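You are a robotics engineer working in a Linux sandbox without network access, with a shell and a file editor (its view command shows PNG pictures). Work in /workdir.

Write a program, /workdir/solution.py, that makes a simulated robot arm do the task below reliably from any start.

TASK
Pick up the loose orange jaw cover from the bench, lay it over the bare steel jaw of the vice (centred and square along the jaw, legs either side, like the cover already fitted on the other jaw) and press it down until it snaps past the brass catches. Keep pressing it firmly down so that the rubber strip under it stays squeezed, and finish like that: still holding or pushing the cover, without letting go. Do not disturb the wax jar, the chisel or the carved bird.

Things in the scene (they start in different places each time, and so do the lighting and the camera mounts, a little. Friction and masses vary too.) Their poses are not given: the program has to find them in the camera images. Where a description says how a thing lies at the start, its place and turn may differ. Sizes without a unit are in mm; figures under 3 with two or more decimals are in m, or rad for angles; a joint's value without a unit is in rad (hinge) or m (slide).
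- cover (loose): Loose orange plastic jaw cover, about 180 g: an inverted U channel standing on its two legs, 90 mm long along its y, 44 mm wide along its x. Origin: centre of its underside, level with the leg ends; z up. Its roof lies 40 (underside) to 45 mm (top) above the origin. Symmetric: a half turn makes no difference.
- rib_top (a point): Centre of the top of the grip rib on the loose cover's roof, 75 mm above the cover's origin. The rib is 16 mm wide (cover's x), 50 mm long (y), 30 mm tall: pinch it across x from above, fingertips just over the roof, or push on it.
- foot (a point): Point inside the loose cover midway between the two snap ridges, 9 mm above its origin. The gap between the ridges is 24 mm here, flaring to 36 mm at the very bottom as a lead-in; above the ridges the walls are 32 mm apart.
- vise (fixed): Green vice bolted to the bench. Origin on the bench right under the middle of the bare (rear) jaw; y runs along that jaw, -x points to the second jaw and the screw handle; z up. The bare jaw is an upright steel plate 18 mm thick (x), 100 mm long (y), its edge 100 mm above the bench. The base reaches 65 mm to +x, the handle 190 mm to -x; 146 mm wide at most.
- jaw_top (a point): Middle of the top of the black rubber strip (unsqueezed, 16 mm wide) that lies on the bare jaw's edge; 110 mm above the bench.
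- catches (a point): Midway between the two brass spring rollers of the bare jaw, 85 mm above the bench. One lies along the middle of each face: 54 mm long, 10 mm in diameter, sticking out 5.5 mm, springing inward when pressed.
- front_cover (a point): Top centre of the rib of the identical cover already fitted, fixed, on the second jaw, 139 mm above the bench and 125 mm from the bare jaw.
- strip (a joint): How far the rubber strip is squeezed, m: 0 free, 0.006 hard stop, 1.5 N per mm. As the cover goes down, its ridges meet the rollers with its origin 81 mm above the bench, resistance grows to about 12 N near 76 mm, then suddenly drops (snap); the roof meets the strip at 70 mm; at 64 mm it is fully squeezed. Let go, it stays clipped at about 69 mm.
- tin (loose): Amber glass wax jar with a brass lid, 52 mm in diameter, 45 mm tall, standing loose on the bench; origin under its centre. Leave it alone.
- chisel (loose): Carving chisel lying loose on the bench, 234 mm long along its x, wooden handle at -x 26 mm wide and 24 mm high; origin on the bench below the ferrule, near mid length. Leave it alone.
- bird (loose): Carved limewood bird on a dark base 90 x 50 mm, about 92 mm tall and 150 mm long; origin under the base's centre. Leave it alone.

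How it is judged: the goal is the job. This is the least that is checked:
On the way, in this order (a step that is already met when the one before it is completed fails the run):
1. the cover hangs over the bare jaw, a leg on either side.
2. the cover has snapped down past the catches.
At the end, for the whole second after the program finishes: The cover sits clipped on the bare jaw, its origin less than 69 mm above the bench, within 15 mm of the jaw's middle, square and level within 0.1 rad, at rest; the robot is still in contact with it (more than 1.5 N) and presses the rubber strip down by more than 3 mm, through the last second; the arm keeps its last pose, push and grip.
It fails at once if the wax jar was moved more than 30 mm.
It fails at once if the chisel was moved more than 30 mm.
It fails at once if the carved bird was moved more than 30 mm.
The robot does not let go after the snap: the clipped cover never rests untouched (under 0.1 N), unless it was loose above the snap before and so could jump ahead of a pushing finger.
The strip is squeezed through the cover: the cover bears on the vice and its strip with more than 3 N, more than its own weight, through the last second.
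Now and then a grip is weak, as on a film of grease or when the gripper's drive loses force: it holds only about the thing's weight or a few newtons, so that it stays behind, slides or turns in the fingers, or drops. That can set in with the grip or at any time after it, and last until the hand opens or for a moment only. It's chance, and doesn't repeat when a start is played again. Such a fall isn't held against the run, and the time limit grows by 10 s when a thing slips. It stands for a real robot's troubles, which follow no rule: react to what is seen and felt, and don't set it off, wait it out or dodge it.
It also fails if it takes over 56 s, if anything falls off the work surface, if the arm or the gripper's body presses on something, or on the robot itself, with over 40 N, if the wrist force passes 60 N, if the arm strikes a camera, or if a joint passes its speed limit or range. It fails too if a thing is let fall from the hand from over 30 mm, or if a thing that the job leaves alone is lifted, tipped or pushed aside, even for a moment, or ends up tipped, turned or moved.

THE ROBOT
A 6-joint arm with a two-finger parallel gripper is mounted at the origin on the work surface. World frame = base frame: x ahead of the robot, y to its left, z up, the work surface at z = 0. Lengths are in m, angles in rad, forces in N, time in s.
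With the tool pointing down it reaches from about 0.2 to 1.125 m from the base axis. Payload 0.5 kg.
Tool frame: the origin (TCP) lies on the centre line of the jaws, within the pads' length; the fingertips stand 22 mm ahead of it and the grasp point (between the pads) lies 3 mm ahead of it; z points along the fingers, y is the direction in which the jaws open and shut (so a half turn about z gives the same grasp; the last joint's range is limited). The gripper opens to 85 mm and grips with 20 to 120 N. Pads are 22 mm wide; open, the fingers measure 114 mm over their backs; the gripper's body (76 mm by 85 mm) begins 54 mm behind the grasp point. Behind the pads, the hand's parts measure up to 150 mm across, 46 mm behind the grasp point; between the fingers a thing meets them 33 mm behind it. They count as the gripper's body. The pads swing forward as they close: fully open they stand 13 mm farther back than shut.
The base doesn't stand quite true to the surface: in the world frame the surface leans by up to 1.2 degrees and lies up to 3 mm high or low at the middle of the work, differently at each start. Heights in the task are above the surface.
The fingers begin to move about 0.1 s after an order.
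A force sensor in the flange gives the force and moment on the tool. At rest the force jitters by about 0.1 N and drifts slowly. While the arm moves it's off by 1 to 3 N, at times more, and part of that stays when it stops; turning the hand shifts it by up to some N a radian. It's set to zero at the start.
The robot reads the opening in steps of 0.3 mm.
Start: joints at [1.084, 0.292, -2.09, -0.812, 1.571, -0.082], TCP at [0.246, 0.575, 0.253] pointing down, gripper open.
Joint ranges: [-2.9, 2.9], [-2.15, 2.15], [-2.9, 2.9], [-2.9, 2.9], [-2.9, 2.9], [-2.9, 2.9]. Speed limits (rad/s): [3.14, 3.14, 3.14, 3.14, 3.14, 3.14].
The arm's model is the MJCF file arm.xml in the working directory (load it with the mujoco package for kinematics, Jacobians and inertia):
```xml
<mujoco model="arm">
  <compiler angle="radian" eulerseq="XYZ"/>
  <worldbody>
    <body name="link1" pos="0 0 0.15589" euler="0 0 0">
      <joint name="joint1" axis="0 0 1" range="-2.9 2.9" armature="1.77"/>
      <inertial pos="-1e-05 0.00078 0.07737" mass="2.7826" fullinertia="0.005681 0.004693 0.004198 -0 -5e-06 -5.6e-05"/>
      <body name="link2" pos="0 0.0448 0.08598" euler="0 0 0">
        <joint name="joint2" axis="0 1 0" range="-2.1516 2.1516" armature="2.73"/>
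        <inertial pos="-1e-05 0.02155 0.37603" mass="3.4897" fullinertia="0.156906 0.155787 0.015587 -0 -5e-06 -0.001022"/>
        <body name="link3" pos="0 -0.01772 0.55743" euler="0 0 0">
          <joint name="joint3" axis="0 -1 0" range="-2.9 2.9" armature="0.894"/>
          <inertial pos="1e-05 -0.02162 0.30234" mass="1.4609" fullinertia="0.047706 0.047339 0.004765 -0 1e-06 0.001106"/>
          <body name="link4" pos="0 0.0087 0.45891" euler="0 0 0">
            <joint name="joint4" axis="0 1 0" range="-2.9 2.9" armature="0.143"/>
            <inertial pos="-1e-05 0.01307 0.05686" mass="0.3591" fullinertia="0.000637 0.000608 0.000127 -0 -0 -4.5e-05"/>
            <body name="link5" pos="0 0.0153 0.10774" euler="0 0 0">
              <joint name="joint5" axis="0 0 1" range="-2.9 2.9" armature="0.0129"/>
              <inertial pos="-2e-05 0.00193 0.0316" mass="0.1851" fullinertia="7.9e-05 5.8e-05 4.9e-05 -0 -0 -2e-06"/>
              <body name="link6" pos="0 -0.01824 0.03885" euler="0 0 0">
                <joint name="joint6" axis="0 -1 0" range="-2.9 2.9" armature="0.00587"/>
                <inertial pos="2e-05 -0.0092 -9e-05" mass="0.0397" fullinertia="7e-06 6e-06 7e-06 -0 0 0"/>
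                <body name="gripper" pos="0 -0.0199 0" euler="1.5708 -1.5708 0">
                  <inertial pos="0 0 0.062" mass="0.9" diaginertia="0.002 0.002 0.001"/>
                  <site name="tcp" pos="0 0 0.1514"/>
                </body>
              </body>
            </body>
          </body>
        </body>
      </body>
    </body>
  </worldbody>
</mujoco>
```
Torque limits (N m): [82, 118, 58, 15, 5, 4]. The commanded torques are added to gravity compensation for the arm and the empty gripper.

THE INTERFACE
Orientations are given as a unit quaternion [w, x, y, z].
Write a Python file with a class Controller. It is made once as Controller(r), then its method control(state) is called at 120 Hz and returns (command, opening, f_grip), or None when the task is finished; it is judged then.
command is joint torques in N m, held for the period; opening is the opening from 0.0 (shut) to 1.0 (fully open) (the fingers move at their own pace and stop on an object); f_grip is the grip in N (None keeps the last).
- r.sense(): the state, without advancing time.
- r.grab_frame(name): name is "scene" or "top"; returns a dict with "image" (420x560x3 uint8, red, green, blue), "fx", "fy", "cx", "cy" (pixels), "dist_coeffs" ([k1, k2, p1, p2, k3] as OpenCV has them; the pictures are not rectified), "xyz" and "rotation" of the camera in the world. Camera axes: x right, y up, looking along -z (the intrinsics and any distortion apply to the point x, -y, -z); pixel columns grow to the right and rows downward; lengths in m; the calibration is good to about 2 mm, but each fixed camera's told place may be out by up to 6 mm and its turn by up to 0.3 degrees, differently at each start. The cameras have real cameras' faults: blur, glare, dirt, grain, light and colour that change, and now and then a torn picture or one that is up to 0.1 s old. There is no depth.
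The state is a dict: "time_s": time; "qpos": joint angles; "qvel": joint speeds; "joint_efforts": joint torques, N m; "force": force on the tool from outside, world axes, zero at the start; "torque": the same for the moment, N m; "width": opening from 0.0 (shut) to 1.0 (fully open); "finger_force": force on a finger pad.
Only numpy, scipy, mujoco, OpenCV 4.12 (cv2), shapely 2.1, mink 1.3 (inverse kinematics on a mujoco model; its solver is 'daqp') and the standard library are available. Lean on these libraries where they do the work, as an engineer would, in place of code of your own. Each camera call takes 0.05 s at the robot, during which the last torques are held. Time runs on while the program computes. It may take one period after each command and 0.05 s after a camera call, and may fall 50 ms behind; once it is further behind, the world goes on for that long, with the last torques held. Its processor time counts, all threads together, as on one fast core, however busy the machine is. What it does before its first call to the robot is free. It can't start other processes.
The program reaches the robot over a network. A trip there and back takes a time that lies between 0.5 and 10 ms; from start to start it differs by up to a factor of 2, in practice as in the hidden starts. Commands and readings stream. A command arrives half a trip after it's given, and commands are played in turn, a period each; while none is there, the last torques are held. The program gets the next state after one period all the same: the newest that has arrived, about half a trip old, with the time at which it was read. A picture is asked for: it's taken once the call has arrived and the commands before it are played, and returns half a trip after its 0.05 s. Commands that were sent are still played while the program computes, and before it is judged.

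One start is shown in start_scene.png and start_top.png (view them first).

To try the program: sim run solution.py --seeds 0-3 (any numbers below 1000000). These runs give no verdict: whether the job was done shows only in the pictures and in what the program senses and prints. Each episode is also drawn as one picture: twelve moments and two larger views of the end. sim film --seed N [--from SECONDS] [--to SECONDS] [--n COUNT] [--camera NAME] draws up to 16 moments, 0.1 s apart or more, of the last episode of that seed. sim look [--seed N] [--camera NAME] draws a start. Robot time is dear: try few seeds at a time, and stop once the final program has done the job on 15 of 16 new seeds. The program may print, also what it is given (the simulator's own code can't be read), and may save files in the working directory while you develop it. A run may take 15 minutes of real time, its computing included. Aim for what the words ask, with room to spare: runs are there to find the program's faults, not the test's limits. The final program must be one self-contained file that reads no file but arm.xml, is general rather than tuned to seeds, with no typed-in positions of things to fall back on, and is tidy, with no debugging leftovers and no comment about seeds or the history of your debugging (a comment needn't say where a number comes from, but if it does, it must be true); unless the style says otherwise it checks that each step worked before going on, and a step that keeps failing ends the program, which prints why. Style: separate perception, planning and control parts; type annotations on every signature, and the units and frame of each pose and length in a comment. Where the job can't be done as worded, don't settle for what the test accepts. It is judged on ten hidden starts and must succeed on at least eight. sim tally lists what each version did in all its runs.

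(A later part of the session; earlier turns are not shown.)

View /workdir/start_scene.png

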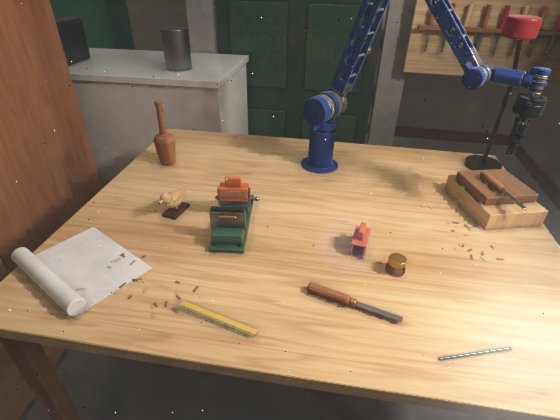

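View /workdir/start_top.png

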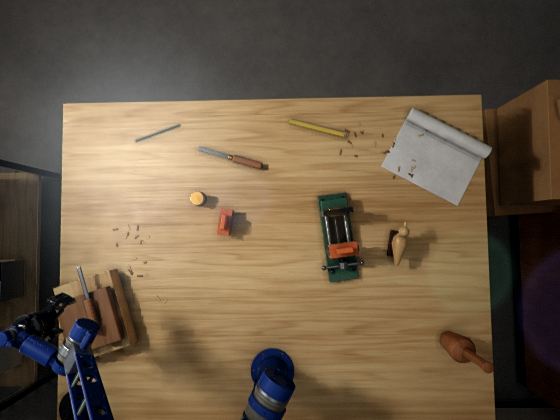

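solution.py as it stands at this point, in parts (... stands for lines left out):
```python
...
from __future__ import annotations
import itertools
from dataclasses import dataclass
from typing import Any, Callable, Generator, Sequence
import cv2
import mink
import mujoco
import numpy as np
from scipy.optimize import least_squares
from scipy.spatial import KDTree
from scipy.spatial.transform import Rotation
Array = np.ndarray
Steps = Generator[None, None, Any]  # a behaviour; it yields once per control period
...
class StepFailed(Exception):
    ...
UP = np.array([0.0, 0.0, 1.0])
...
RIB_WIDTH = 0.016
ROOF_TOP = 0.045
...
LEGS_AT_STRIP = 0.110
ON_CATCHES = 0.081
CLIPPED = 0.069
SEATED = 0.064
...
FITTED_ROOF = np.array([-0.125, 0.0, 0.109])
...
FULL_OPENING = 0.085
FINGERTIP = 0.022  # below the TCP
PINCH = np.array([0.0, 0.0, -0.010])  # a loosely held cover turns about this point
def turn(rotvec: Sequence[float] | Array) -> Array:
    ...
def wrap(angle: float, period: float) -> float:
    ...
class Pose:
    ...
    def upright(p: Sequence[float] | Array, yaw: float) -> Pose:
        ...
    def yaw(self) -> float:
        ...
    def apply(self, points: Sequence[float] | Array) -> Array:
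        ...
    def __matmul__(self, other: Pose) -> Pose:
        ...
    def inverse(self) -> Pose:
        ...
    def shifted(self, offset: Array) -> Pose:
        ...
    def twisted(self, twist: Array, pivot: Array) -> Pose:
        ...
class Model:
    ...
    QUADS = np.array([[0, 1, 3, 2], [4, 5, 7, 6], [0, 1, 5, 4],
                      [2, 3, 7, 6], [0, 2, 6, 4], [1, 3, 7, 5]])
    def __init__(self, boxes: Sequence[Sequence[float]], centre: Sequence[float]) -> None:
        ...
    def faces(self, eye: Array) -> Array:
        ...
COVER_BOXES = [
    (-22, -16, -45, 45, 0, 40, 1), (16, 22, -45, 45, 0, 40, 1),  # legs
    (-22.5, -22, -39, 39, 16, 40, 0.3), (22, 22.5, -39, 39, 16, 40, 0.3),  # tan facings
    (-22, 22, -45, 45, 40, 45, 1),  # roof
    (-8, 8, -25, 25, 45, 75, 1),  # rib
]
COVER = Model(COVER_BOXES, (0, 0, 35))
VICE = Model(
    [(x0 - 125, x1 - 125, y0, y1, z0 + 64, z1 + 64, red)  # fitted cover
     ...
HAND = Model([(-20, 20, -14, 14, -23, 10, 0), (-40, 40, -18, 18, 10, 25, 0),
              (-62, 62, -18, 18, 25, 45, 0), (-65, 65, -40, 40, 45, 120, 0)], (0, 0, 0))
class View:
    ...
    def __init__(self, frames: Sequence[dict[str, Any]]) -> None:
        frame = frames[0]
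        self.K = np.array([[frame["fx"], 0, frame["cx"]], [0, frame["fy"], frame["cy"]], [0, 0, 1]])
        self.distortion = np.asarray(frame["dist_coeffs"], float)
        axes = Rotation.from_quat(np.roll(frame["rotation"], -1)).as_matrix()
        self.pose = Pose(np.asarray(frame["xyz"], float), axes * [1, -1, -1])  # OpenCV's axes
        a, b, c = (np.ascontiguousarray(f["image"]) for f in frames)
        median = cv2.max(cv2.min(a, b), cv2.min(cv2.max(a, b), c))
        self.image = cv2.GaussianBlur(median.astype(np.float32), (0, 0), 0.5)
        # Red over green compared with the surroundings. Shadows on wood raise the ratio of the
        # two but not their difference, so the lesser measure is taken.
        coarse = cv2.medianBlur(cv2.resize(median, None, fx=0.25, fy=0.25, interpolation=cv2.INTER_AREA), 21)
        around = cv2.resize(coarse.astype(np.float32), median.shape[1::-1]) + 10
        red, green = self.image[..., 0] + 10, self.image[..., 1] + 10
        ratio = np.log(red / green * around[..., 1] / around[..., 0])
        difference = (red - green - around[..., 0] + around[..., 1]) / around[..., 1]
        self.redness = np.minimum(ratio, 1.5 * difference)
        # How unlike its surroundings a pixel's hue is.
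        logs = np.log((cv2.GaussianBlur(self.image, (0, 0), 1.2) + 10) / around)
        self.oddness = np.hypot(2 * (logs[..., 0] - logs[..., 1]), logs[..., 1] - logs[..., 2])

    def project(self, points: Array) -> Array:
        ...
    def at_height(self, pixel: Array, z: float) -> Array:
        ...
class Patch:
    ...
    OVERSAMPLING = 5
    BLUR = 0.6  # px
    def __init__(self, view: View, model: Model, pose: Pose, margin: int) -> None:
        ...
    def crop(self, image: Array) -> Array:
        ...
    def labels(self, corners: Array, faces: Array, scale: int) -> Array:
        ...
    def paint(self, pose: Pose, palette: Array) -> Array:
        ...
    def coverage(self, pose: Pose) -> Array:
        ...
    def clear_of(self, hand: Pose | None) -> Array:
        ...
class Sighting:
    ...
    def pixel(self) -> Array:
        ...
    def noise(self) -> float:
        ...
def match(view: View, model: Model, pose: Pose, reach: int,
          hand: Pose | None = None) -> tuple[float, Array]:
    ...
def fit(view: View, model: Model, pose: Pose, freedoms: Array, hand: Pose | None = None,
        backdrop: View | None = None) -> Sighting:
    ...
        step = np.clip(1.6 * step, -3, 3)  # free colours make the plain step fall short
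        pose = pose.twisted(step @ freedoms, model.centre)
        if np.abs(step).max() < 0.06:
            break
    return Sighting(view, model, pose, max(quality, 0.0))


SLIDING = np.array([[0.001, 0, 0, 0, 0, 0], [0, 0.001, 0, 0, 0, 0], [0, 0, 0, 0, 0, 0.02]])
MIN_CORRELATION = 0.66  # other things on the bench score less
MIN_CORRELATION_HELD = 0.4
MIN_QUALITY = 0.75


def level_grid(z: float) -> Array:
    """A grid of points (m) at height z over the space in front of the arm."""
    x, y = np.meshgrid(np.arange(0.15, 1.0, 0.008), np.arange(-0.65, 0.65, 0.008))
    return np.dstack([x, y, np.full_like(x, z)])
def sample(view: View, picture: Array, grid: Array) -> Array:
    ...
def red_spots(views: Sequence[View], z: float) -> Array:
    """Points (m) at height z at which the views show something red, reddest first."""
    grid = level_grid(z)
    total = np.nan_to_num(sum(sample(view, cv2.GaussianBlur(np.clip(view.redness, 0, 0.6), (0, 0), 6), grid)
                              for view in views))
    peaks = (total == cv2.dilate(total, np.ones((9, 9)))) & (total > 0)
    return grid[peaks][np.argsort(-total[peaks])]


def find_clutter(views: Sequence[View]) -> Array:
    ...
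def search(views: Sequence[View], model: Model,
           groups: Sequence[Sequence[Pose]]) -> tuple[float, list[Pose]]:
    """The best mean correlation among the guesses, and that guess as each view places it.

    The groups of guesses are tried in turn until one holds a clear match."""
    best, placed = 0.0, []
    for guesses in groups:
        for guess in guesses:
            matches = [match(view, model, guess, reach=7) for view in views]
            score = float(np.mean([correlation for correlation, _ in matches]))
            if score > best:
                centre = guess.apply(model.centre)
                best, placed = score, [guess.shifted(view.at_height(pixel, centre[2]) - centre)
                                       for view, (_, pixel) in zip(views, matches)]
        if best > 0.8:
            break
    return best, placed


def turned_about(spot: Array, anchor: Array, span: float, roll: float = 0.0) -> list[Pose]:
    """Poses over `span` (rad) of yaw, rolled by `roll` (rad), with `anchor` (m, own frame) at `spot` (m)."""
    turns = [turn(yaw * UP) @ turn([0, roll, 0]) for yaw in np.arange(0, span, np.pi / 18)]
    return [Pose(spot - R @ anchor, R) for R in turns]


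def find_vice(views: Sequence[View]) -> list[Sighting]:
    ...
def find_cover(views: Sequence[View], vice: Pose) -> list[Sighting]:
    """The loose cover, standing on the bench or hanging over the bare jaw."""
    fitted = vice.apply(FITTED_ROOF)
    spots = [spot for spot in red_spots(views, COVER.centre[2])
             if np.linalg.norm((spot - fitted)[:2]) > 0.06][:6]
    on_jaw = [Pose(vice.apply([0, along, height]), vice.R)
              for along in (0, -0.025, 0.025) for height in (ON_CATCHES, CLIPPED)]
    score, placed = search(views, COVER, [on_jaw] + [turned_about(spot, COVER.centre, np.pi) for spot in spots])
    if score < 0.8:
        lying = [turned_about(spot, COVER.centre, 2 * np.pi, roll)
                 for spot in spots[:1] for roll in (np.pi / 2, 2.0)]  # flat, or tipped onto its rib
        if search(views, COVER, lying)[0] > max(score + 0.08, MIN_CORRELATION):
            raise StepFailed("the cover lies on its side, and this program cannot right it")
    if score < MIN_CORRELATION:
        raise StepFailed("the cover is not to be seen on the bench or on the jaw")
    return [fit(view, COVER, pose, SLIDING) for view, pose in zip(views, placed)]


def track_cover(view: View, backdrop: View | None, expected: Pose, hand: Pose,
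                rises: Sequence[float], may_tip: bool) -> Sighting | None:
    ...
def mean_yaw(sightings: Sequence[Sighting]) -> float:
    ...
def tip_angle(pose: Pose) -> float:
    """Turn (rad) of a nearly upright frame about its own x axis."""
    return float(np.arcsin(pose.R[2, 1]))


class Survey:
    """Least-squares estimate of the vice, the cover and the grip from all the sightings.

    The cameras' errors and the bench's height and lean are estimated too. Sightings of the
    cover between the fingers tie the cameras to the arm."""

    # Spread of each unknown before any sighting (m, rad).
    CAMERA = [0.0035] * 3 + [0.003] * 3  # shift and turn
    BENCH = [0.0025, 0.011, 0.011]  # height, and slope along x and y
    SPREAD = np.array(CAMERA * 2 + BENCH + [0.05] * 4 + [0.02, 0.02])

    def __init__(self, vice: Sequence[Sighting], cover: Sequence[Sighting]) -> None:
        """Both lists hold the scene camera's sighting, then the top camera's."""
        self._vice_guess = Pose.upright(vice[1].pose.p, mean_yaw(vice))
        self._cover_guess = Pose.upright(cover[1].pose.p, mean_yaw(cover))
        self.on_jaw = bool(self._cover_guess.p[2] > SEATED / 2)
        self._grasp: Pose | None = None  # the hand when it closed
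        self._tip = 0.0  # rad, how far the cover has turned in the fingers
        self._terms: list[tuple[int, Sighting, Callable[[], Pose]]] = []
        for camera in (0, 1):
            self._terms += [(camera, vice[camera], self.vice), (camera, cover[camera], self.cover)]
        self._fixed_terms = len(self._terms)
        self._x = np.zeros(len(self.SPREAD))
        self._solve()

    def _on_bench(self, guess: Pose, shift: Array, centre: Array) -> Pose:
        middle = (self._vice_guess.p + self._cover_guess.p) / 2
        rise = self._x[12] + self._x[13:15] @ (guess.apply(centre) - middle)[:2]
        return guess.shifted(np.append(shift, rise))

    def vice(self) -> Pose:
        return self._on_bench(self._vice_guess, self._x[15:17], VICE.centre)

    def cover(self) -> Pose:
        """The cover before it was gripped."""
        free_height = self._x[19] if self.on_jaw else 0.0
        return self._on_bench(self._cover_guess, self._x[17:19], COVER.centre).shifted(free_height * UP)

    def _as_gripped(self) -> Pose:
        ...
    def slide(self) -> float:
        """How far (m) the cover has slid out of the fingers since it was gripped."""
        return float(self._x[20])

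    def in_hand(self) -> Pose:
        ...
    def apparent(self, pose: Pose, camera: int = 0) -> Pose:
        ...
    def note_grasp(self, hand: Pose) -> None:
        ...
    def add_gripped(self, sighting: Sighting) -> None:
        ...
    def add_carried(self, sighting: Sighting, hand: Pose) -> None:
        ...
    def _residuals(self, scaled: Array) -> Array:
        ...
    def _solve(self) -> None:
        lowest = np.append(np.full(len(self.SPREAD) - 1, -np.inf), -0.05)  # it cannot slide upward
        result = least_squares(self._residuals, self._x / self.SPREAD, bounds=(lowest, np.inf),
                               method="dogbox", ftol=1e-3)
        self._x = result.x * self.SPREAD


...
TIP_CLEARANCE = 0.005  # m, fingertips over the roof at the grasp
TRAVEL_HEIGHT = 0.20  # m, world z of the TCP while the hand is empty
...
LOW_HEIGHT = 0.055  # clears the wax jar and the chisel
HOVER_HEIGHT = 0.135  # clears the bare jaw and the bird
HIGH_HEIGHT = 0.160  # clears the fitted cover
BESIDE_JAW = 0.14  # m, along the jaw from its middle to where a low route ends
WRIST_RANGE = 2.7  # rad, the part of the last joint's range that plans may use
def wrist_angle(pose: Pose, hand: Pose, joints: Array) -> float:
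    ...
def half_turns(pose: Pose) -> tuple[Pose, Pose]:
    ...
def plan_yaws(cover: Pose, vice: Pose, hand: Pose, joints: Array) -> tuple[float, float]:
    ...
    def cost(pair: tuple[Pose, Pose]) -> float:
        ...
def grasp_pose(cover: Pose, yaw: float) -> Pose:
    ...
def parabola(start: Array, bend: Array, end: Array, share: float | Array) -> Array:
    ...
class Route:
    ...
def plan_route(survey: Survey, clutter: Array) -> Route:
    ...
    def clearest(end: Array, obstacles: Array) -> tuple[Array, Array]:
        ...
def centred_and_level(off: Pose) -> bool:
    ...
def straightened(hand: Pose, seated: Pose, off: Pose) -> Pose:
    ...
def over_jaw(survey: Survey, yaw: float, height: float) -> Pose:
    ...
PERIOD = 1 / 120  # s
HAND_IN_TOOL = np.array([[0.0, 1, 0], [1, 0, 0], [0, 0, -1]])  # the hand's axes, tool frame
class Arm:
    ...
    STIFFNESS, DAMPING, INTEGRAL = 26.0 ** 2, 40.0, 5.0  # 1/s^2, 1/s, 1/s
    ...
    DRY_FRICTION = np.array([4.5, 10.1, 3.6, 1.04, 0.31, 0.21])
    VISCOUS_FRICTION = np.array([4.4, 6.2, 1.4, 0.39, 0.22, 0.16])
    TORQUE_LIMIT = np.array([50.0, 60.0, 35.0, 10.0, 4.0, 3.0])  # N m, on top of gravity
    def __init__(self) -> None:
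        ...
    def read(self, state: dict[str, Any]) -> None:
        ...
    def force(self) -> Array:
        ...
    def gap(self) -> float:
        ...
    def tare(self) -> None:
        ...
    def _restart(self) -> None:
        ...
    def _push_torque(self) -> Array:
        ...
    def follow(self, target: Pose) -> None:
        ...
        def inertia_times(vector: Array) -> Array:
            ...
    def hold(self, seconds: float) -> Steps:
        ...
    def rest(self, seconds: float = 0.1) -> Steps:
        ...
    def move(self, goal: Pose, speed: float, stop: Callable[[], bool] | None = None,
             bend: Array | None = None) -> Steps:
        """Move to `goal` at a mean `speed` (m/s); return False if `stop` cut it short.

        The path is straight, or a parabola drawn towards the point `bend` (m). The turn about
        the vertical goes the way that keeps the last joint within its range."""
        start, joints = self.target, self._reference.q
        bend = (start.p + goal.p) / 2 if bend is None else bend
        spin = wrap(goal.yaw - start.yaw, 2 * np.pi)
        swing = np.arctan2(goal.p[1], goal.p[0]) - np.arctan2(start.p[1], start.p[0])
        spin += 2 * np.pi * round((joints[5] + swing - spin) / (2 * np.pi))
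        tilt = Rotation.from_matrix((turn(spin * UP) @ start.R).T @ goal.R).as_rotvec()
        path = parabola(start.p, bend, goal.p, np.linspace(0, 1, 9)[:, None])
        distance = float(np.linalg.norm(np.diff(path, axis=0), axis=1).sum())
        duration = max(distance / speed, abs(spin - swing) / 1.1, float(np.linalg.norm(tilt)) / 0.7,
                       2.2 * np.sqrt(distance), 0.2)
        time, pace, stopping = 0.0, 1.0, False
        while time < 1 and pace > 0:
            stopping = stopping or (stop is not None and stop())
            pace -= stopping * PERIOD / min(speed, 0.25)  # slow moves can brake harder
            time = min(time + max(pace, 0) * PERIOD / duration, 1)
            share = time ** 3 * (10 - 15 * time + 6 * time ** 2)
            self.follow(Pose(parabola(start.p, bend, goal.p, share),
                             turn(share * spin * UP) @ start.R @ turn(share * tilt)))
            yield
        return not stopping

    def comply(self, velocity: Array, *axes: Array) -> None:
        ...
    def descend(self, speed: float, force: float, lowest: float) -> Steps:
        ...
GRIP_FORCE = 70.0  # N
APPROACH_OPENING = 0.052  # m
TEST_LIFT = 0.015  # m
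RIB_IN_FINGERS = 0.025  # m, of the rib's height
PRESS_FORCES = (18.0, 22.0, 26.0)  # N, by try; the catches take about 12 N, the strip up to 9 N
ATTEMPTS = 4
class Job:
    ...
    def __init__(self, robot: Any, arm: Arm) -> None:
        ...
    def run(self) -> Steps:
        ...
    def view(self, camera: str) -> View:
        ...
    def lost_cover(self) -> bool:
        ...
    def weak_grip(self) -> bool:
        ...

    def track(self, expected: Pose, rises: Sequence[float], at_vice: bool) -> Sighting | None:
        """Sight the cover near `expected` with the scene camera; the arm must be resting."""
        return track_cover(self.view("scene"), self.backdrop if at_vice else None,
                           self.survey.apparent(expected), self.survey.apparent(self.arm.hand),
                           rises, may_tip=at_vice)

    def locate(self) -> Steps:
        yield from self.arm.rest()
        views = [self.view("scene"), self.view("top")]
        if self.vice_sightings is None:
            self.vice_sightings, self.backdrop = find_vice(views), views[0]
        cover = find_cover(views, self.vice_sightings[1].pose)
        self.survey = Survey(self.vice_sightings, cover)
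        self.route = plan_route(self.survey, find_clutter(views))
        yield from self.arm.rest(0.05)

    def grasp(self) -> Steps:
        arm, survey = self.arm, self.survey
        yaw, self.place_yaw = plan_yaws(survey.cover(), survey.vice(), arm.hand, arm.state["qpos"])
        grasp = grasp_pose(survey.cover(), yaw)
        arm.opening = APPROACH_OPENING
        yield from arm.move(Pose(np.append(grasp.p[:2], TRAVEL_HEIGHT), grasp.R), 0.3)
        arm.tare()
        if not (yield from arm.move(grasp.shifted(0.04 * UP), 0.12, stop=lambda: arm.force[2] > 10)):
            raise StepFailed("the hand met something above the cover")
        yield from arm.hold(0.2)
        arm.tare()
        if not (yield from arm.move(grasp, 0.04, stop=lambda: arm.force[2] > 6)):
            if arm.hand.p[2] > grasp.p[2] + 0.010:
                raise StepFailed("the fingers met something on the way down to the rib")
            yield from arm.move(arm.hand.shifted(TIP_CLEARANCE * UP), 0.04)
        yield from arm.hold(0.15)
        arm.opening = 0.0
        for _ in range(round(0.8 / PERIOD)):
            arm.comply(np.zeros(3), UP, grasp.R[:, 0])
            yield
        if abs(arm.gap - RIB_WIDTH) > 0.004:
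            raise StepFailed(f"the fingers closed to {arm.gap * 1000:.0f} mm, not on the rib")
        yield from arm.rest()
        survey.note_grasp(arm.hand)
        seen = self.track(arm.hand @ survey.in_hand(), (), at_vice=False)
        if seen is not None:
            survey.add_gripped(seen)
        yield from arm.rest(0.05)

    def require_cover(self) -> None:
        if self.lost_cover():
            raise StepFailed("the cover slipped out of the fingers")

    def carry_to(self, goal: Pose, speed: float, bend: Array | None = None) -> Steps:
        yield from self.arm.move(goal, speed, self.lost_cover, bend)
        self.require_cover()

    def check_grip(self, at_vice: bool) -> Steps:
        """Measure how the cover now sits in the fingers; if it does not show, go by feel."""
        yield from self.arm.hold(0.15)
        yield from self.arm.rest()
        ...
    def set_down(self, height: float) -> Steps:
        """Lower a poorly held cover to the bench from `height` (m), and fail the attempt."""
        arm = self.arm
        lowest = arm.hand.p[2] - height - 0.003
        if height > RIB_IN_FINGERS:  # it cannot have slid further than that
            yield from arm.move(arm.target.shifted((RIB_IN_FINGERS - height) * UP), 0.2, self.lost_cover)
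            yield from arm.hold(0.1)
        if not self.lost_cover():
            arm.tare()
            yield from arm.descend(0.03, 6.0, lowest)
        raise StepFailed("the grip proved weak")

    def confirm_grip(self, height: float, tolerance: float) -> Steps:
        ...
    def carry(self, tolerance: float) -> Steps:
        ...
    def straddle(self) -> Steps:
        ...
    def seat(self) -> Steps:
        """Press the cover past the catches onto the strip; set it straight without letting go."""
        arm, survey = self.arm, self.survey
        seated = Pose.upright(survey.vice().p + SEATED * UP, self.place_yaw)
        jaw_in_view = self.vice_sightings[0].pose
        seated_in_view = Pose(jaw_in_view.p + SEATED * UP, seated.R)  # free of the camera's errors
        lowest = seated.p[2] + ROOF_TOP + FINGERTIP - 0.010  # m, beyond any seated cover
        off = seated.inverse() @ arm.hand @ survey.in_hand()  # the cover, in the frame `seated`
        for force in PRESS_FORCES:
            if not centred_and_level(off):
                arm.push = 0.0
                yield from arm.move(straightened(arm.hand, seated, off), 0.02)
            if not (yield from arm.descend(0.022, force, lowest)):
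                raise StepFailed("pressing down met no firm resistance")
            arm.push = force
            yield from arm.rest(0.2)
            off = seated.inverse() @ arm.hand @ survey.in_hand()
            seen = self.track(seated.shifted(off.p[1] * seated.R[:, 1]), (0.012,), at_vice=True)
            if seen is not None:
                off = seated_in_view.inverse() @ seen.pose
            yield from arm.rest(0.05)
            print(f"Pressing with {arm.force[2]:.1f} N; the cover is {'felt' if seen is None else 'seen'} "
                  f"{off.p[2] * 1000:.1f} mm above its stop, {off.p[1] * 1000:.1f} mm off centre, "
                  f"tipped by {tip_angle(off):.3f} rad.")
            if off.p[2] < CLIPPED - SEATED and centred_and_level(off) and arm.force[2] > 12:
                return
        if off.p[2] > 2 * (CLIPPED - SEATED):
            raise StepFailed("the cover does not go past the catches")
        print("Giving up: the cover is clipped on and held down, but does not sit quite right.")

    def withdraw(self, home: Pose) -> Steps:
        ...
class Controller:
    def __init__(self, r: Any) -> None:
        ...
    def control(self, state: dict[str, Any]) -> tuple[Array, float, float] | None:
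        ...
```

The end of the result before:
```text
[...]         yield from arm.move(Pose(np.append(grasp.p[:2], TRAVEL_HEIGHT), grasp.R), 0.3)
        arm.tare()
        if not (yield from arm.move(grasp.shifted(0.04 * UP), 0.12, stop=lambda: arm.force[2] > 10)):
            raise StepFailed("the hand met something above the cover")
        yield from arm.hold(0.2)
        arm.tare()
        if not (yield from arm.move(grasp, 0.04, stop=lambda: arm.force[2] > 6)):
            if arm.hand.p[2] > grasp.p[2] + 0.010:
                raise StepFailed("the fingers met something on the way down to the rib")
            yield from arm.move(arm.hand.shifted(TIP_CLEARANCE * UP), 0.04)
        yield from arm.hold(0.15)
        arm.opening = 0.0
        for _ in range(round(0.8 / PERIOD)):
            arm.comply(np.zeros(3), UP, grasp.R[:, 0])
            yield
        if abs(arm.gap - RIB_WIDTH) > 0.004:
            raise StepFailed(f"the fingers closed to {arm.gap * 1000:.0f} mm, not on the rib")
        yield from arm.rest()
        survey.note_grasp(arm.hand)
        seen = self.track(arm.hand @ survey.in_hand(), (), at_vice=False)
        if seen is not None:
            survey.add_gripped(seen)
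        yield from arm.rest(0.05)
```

```bash
cd /workdir; python - <<'E'
s=open('solution.py').read()
def rep(a,b):
    global s
    assert s.count(a)>=1,a
    s=s.replace(a,b)
rep("""        coarse = cv2.medianBlur(cv2.resize(median, None, fx=0.25, fy=0.25, interpolation=cv2.INTER_AREA), 21)
        around = cv2.resize(coarse.astype(np.float32), median""","""        coarse = cv2.resize(median, None, fx=0.25, fy=0.25, interpolation=cv2.INTER_AREA)
        around = cv2.resize(cv2.medianBlur(coarse, 21).astype(np.float32), median""")
rep("""    total = np.nan_to_num(sum(sample(view, cv2.GaussianBlur(np.clip(view.redness, 0, 0.6), (0, 0), 6), grid)
                              for view in views))
""","""    blurred = [cv2.GaussianBlur(np.clip(view.redness, 0, 0.6), (0, 0), 6) for view in views]
    total = np.nan_to_num(sum(sample(view, picture, grid) for view, picture in zip(views, blurred)))
""")
rep('''    """Poses over `span` (rad) of yaw, rolled by `roll` (rad), with `anchor` (m, own frame) at `spot` (m)."""''',
'''    """Poses over `span` of yaw, rolled by `roll` (rad), with `anchor` (m, own frame) at `spot` (m)."""''')
rep("""    score, placed = search(views, COVER, [on_jaw] + [turned_about(spot, COVER.centre, np.pi) for spot in spots])
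    if score < 0.8:""","""    standing = [turned_about(spot, COVER.centre, np.pi) for spot in spots]
    score, placed = search(views, COVER, [on_jaw] + standing)
    if score < CLEAR_CORRELATION:""")
rep("if best > 0.8:","if best > CLEAR_CORRELATION:")
rep("""SLIDING = np.array(""","""# Twists of a thing that stands on a level surface (m and rad, world axes).
SLIDING = np.array(""")
rep("""MIN_CORRELATION = 0.66  # other things on the bench score less
MIN_CORRELATION_HELD = 0.4
""","""CLEAR_CORRELATION = 0.8  # ends a search
MIN_CORRELATION = 0.66  # for a thing to count as found
MIN_CORRELATION_HELD = 0.4  # the same for the cover when the hand hides part of it
""")
rep("""    # Spread of each unknown before any sighting (m, rad).
    CAMERA = [0.0035] * 3 + [0.003] * 3  # shift and turn
    BENCH = [0.0025, 0.011, 0.011]  # height, and slope along x and y
    SPREAD = np.array(CAMERA * 2 + BENCH + [0.05] * 4 + [0.02, 0.02])
""","""    # The unknowns (m, rad; world axes) and their spread before any sighting. The first twelve
    # are each camera's shift and turn.
    BENCH_Z, BENCH_SLOPE, VICE_XY, COVER_XY = 12, slice(13, 15), slice(15, 17), slice(17, 19)
    COVER_Z, SLIDE = 19, 20
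    SPREAD = np.array(([0.0035] * 3 + [0.003] * 3) * 2 + [0.0025, 0.011, 0.011] + [0.05] * 4 + [0.02] * 2)
""")
rep("self._x[12] + self._x[13:15] @","self._x[self.BENCH_Z] + self._x[self.BENCH_SLOPE] @")
rep("self._x[15:17]","self._x[self.VICE_XY]")
rep("""        free_height = self._x[19] if self.on_jaw else 0.0
        return self._on_bench(self._cover_guess, self._x[17:19], COVER.centre).shifted(free_height * UP)
""","""        pose = self._on_bench(self._cover_guess, self._x[self.COVER_XY], COVER.centre)
        return pose.shifted(self._x[self.COVER_Z] * UP) if self.on_jaw else pose
""")
rep("self._x[20]","self._x[self.SLIDE]")
rep("""        lowest = np.append(np.full(len(self.SPREAD) - 1, -np.inf), -0.05)  # it cannot slide upward
""","""        lowest = np.full(len(self.SPREAD), -np.inf)
        lowest[self.SLIDE] = -0.001 / self.SPREAD[self.SLIDE]  # the cover cannot slide upward
""")
rep("""        self._terms: list[""","""        # Each term: the camera's number, its sighting, and the estimated pose of the thing seen.
        self._terms: list[""")
rep("""    def _on_bench(self, guess: Pose, shift: Array, centre: Array) -> Pose:
""","""    def _on_bench(self, guess: Pose, shift: Array, centre: Array) -> Pose:
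        \"\"\"`guess` moved by `shift` (x, y; m) and by the bench's height under `centre` (m, own frame).\"\"\"
""")
rep("""    def locate(self) -> Steps:
""","""    def locate(self) -> Steps:
        \"\"\"Find the vice and the cover, and plan the way between them.\"\"\"
""")
rep("""    def grasp(self) -> Steps:
""","""    def grasp(self) -> Steps:
        \"\"\"Pinch the rib from above, then sight the gripped cover to calibrate the cameras.\"\"\"
""")
rep("""bend: Array | None = None) -> Steps:
        yield from self.arm.move(goal, speed, self.lost""","""bend: Array | None = None) -> Steps:
        \"\"\"Move the hand to `goal` at `speed` (m/s), by way of `bend` (m), while it holds the cover.\"\"\"
        yield from self.arm.move(goal, speed, self.lost""")
rep("""            yield from arm.move(arm.target.shifted((RIB_IN_FINGERS - height) * UP), 0.2, self.lost_cover)
""","""            lower = arm.target.shifted((RIB_IN_FINGERS - height) * UP)
            yield from arm.move(lower, 0.2, self.lost_cover)
""")
rep("""            print(f"Pressing with {arm.force[2]:.1f} N; the cover is {'felt' if seen is None else 'seen'} "
""","""            source = "felt" if seen is None else "seen"
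            print(f"Pressing with {arm.force[2]:.1f} N; the cover is {source} "
""")
open('solution.py','w').write(s)
E
sed -n '/def require_cover/,$p' solution.py; sim run solution.py --seeds 100-107
```

```text
    def require_cover(self) -> None:
        if self.lost_cover():
            raise StepFailed("the cover slipped out of the fingers")

    def carry_to(self, goal: Pose, speed: float, bend: Array | None = None) -> Steps:
        """Move the hand to `goal` at `speed` (m/s), by way of `bend` (m), while it holds the cover."""
        yield from self.arm.move(goal, speed, self.lost_cover, bend)
        self.require_cover()

    def check_grip(self, at_vice: bool) -> Steps:
        """Measure how the cover now sits in the fingers; if it does not show, go by feel."""
        yield from self.arm.hold(0.15)
        yield from self.arm.rest()
        hand = self.arm.hand
        seen = self.track(hand @ self.survey.in_hand(), (-0.008, -0.015), at_vice)
        if seen is not None:
            self.survey.add_carried(seen, hand)
        yield from self.arm.rest(0.05)
        self.require_cover()

    def set_down(self, height: float) -> Steps:
        """Lower a poorly held cover to the bench from `height` (m), and fail the attempt."""
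        arm = self.arm
        lowest = arm.hand.p[2] - height - 0.003
        if height > RIB_IN_FINGERS:  # it cannot have slid further than that
            lower = arm.target.shifted((RIB_IN_FINGERS - height) * UP)
            yield from arm.move(lower, 0.2, self.lost_cover)
            yield from arm.hold(0.1)
        if not self.lost_cover():
            arm.tare()
            yield from arm.descend(0.03, 6.0, lowest)
        raise StepFailed("the grip proved weak")

    def confirm_grip(self, height: float, tolerance: float) -> Steps:
        """Set the cover down from `height` (m) if the grip is weak or it slid over `tolerance` (m)."""
        if not self.weak_grip():
            yield from self.check_grip(at_vice=False)
        if self.weak_grip() or self.survey.slide > tolerance:
            yield from self.set_down(height)

    def carry(self, tolerance: float) -> Steps:
        """Take the cover to above the jaw; `tolerance` (m) is how far it may slide in the fingers."""
        arm, survey, route = self.arm, self.survey, self.route
        grasp = arm.hand
        yield from self.carry_to(grasp.shifted(TEST_LIFT * UP), 0.05)
        yield from self.confirm_grip(TEST_LIFT, tolerance)
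        lifted = grasp.shifted((route.height + survey.slide) * UP)
        yield from self.carry_to(lifted, 0.15)
        end = over_jaw(survey, self.place_yaw, route.height)
        end = end.shifted(np.append(route.end - survey.vice().p[:2], 0))
        bend = np.append(route.bend, (lifted.p[2] + end.p[2]) / 2)
        if route.height >= HOVER_HEIGHT:
            yield from self.carry_to(end, 0.17, bend)
            return
        if not (yield from arm.move(end, 0.15, self.weak_grip, bend)):
            yield from self.set_down(route.height)
        yield from self.confirm_grip(route.height, tolerance + 0.003)
        hover = over_jaw(survey, self.place_yaw, HOVER_HEIGHT)
        yield from self.carry_to(hover, 0.17, np.append(end.p[:2], hover.p[2] + 0.03))

    def straddle(self) -> Steps:
        """Lower the cover until its legs hang either side of the jaw."""
        arm, survey = self.arm, self.survey
        for sideways in (0.0, 0.006, -0.006):  # m, across the jaw
            yield from self.check_grip(at_vice=True)
            hover = over_jaw(survey, self.place_yaw, LEGS_AT_STRIP + 0.008)
            yield from self.carry_to(hover.shifted(sideways * survey.vice().R[:, 0]), 0.05)
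            yield from arm.hold(0.2)
            arm.tare()
            astride = over_jaw(survey, self.place_yaw, ON_CATCHES + 0.010)
            blocked = yield from arm.descend(0.03, 7.0, astride.p[2])
            self.require_cover()
            if not blocked:
                return
            arm.push = 0.0
            yield from self.carry_to(over_jaw(survey, self.place_yaw, HOVER_HEIGHT), 0.05)
        raise StepFailed("the cover's legs keep landing on the jaw")

    def seat(self) -> Steps:
        """Press the cover past the catches onto the strip; set it straight without letting go."""
        arm, survey = self.arm, self.survey
        seated = Pose.upright(survey.vice().p + SEATED * UP, self.place_yaw)
        jaw_in_view = self.vice_sightings[0].pose
        seated_in_view = Pose(jaw_in_view.p + SEATED * UP, seated.R)  # free of the camera's errors
        lowest = seated.p[2] + ROOF_TOP + FINGERTIP - 0.010  # m, beyond any seated cover
        off = seated.inverse() @ arm.hand @ survey.in_hand()  # the cover, in the frame `seated`
        for force in PRESS_FORCES:
            if not centred_and_level(off):
                arm.push = 0.0
                yield from arm.move(straightened(arm.hand, seated, off), 0.02)
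            if not (yield from arm.descend(0.022, force, lowest)):
                raise StepFailed("pressing down met no firm resistance")
            arm.push = force
            yield from arm.rest(0.2)
            off = seated.inverse() @ arm.hand @ survey.in_hand()
            seen = self.track(seated.shifted(off.p[1] * seated.R[:, 1]), (0.012,), at_vice=True)
            if seen is not None:
                off = seated_in_view.inverse() @ seen.pose
            yield from arm.rest(0.05)
            source = "felt" if seen is None else "seen"
            print(f"Pressing with {arm.force[2]:.1f} N; the cover is {source} "
                  f"{off.p[2] * 1000:.1f} mm above its stop, {off.p[1] * 1000:.1f} mm off centre, "
                  f"tipped by {tip_angle(off):.3f} rad.")
            if off.p[2] < CLIPPED - SEATED and centred_and_level(off) and arm.force[2] > 12:
                return
        if off.p[2] > 2 * (CLIPPED - SEATED):
            raise StepFailed("the cover does not go past the catches")
        print("Giving up: the cover is clipped on and held down, but does not sit quite right.")

    def withdraw(self, home: Pose) -> Steps:
        """Let go and take the hand out of the cameras' way."""
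        arm = self.arm
        arm.push, arm.opening = 0.0, APPROACH_OPENING
        yield from arm.rest(0.5)
        height = max(TRAVEL_HEIGHT, arm.hand.p[2] + 0.04)
        yield from arm.move(Pose(np.append(arm.hand.p[:2], height), arm.hand.R), 0.15)
        yield from arm.move(home, 0.3)
        yield from arm.hold(0.1)


class Controller:
    def __init__(self, r: Any) -> None:
        self.arm = Arm()
        self.job = Job(r, self.arm)
        self.steps = self.job.run()

    def control(self, state: dict[str, Any]) -> tuple[Array, float, float] | None:
        self.arm.read(state)
        try:
            next(self.steps)
        except StopIteration:
            return None
        return self.arm.torque, self.arm.opening / FULL_OPENING, GRIP_FORCE
seed 100: ran (17.47 s, 1.93 s of it while the program computed)
  peaks (forces smoothed over 0.04 s; joint_speed as a share of its limit): {'wrist_N': 21.88, 'joint_speed': 0.39}
  printed:
    Pressing with 23.9 N; the cover is seen 1.4 mm above its stop, -0.1 mm off centre, tipped by -0.008 rad.
seed 101: ran (17.37 s, 2.26 s of it while the program computed)
  peaks (forces smoothed over 0.04 s; joint_speed as a share of its limit): {'wrist_N': 22.32, 'joint_speed': 0.48}
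  printed:
    Pressing with 24.1 N; the cover is seen -0.2 mm above its stop, 0.2 mm off centre, tipped by -0.002 rad.
seed 102: ran (15.2 s, 1.07 s of it while the program computed)
  peaks (forces smoothed over 0.04 s; joint_speed as a share of its limit): {'wrist_N': 22.99, 'joint_speed': 0.51}
  printed:
    Pressing with 24.2 N; the cover is seen -2.1 mm above its stop, -0.1 mm off centre, tipped by 0.021 rad.
seed 103: ran (16.17 s, 1.43 s of it while the program computed)
  peaks (forces smoothed over 0.04 s; joint_speed as a share of its limit): {'wrist_N': 21.15, 'joint_speed': 0.55}
  printed:
    Pressing with 22.2 N; the cover is seen -3.1 mm above its stop, 0.9 mm off centre, tipped by 0.010 rad.
seed 104: ran (25.98 s, 1.83 s of it while the program computed)
  peaks (forces smoothed over 0.04 s; joint_speed as a share of its limit): {'wrist_N': 22.67, 'joint_speed': 0.33}
  printed:
    Attempt 1 failed: the grip proved weak.
    Pressing with 23.8 N; the cover is seen -2.3 mm above its stop, -1.3 mm off centre, tipped by -0.003 rad.
seed 105: ran (16.66 s, 1.56 s of it while the program computed)
  peaks (forces smoothed over 0.04 s; joint_speed as a share of its limit): {'wrist_N': 28.25, 'joint_speed': 0.44}
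  printed:
    Pressing with 23.4 N; the cover is seen 7.1 mm above its stop, 2.0 mm off centre, tipped by 0.010 rad.
    Pressing with 23.3 N; the cover is seen 7.1 mm above its stop, 1.9 mm off centre, tipped by 0.008 rad.
    Pressing with 29.8 N; the cover is seen 6.9 mm above its stop, 1.9 mm off centre, tipped by 0.010 rad.
    Giving up: the cover is clipped on and held down, but does not sit quite right.
seed 106: ran (16.22 s, 1.34 s of it while the program computed)
  peaks (forces smoothed over 0.04 s; joint_speed as a share of its limit): {'wrist_N': 20.51, 'joint_speed': 0.29}
  printed:
    Pressing with 21.9 N; the cover is seen 2.9 mm above its stop, 0.3 mm off centre, tipped by 0.010 rad.
seed 107: ran (17.42 s, 2.58 s of it while the program computed)
  peaks (forces smoothed over 0.04 s; joint_speed as a share of its limit): {'wrist_N': 22.72, 'joint_speed': 0.52}
  printed:
    Pressing with 23.9 N; the cover is seen -3.2 mm above its stop, 1.2 mm off centre, tipped by 0.008 rad.
seed 100 drawn, picture: /workdir/pics/film_54_100.png
seed 101 drawn, picture: /workdir/pics/film_54_101.png
seed 102 drawn, picture: /workdir/pics/film_54_102.png
seed 103 drawn, picture: /workdir/pics/film_54_103.png
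seed 104 drawn, picture: /workdir/pics/film_54_104.png
seed 105 drawn, picture: /workdir/pics/film_54_105.png
seed 106 drawn, picture: /workdir/pics/film_54_106.png
seed 107 drawn, picture: /workdir/pics/film_54_107.png
8 run
```

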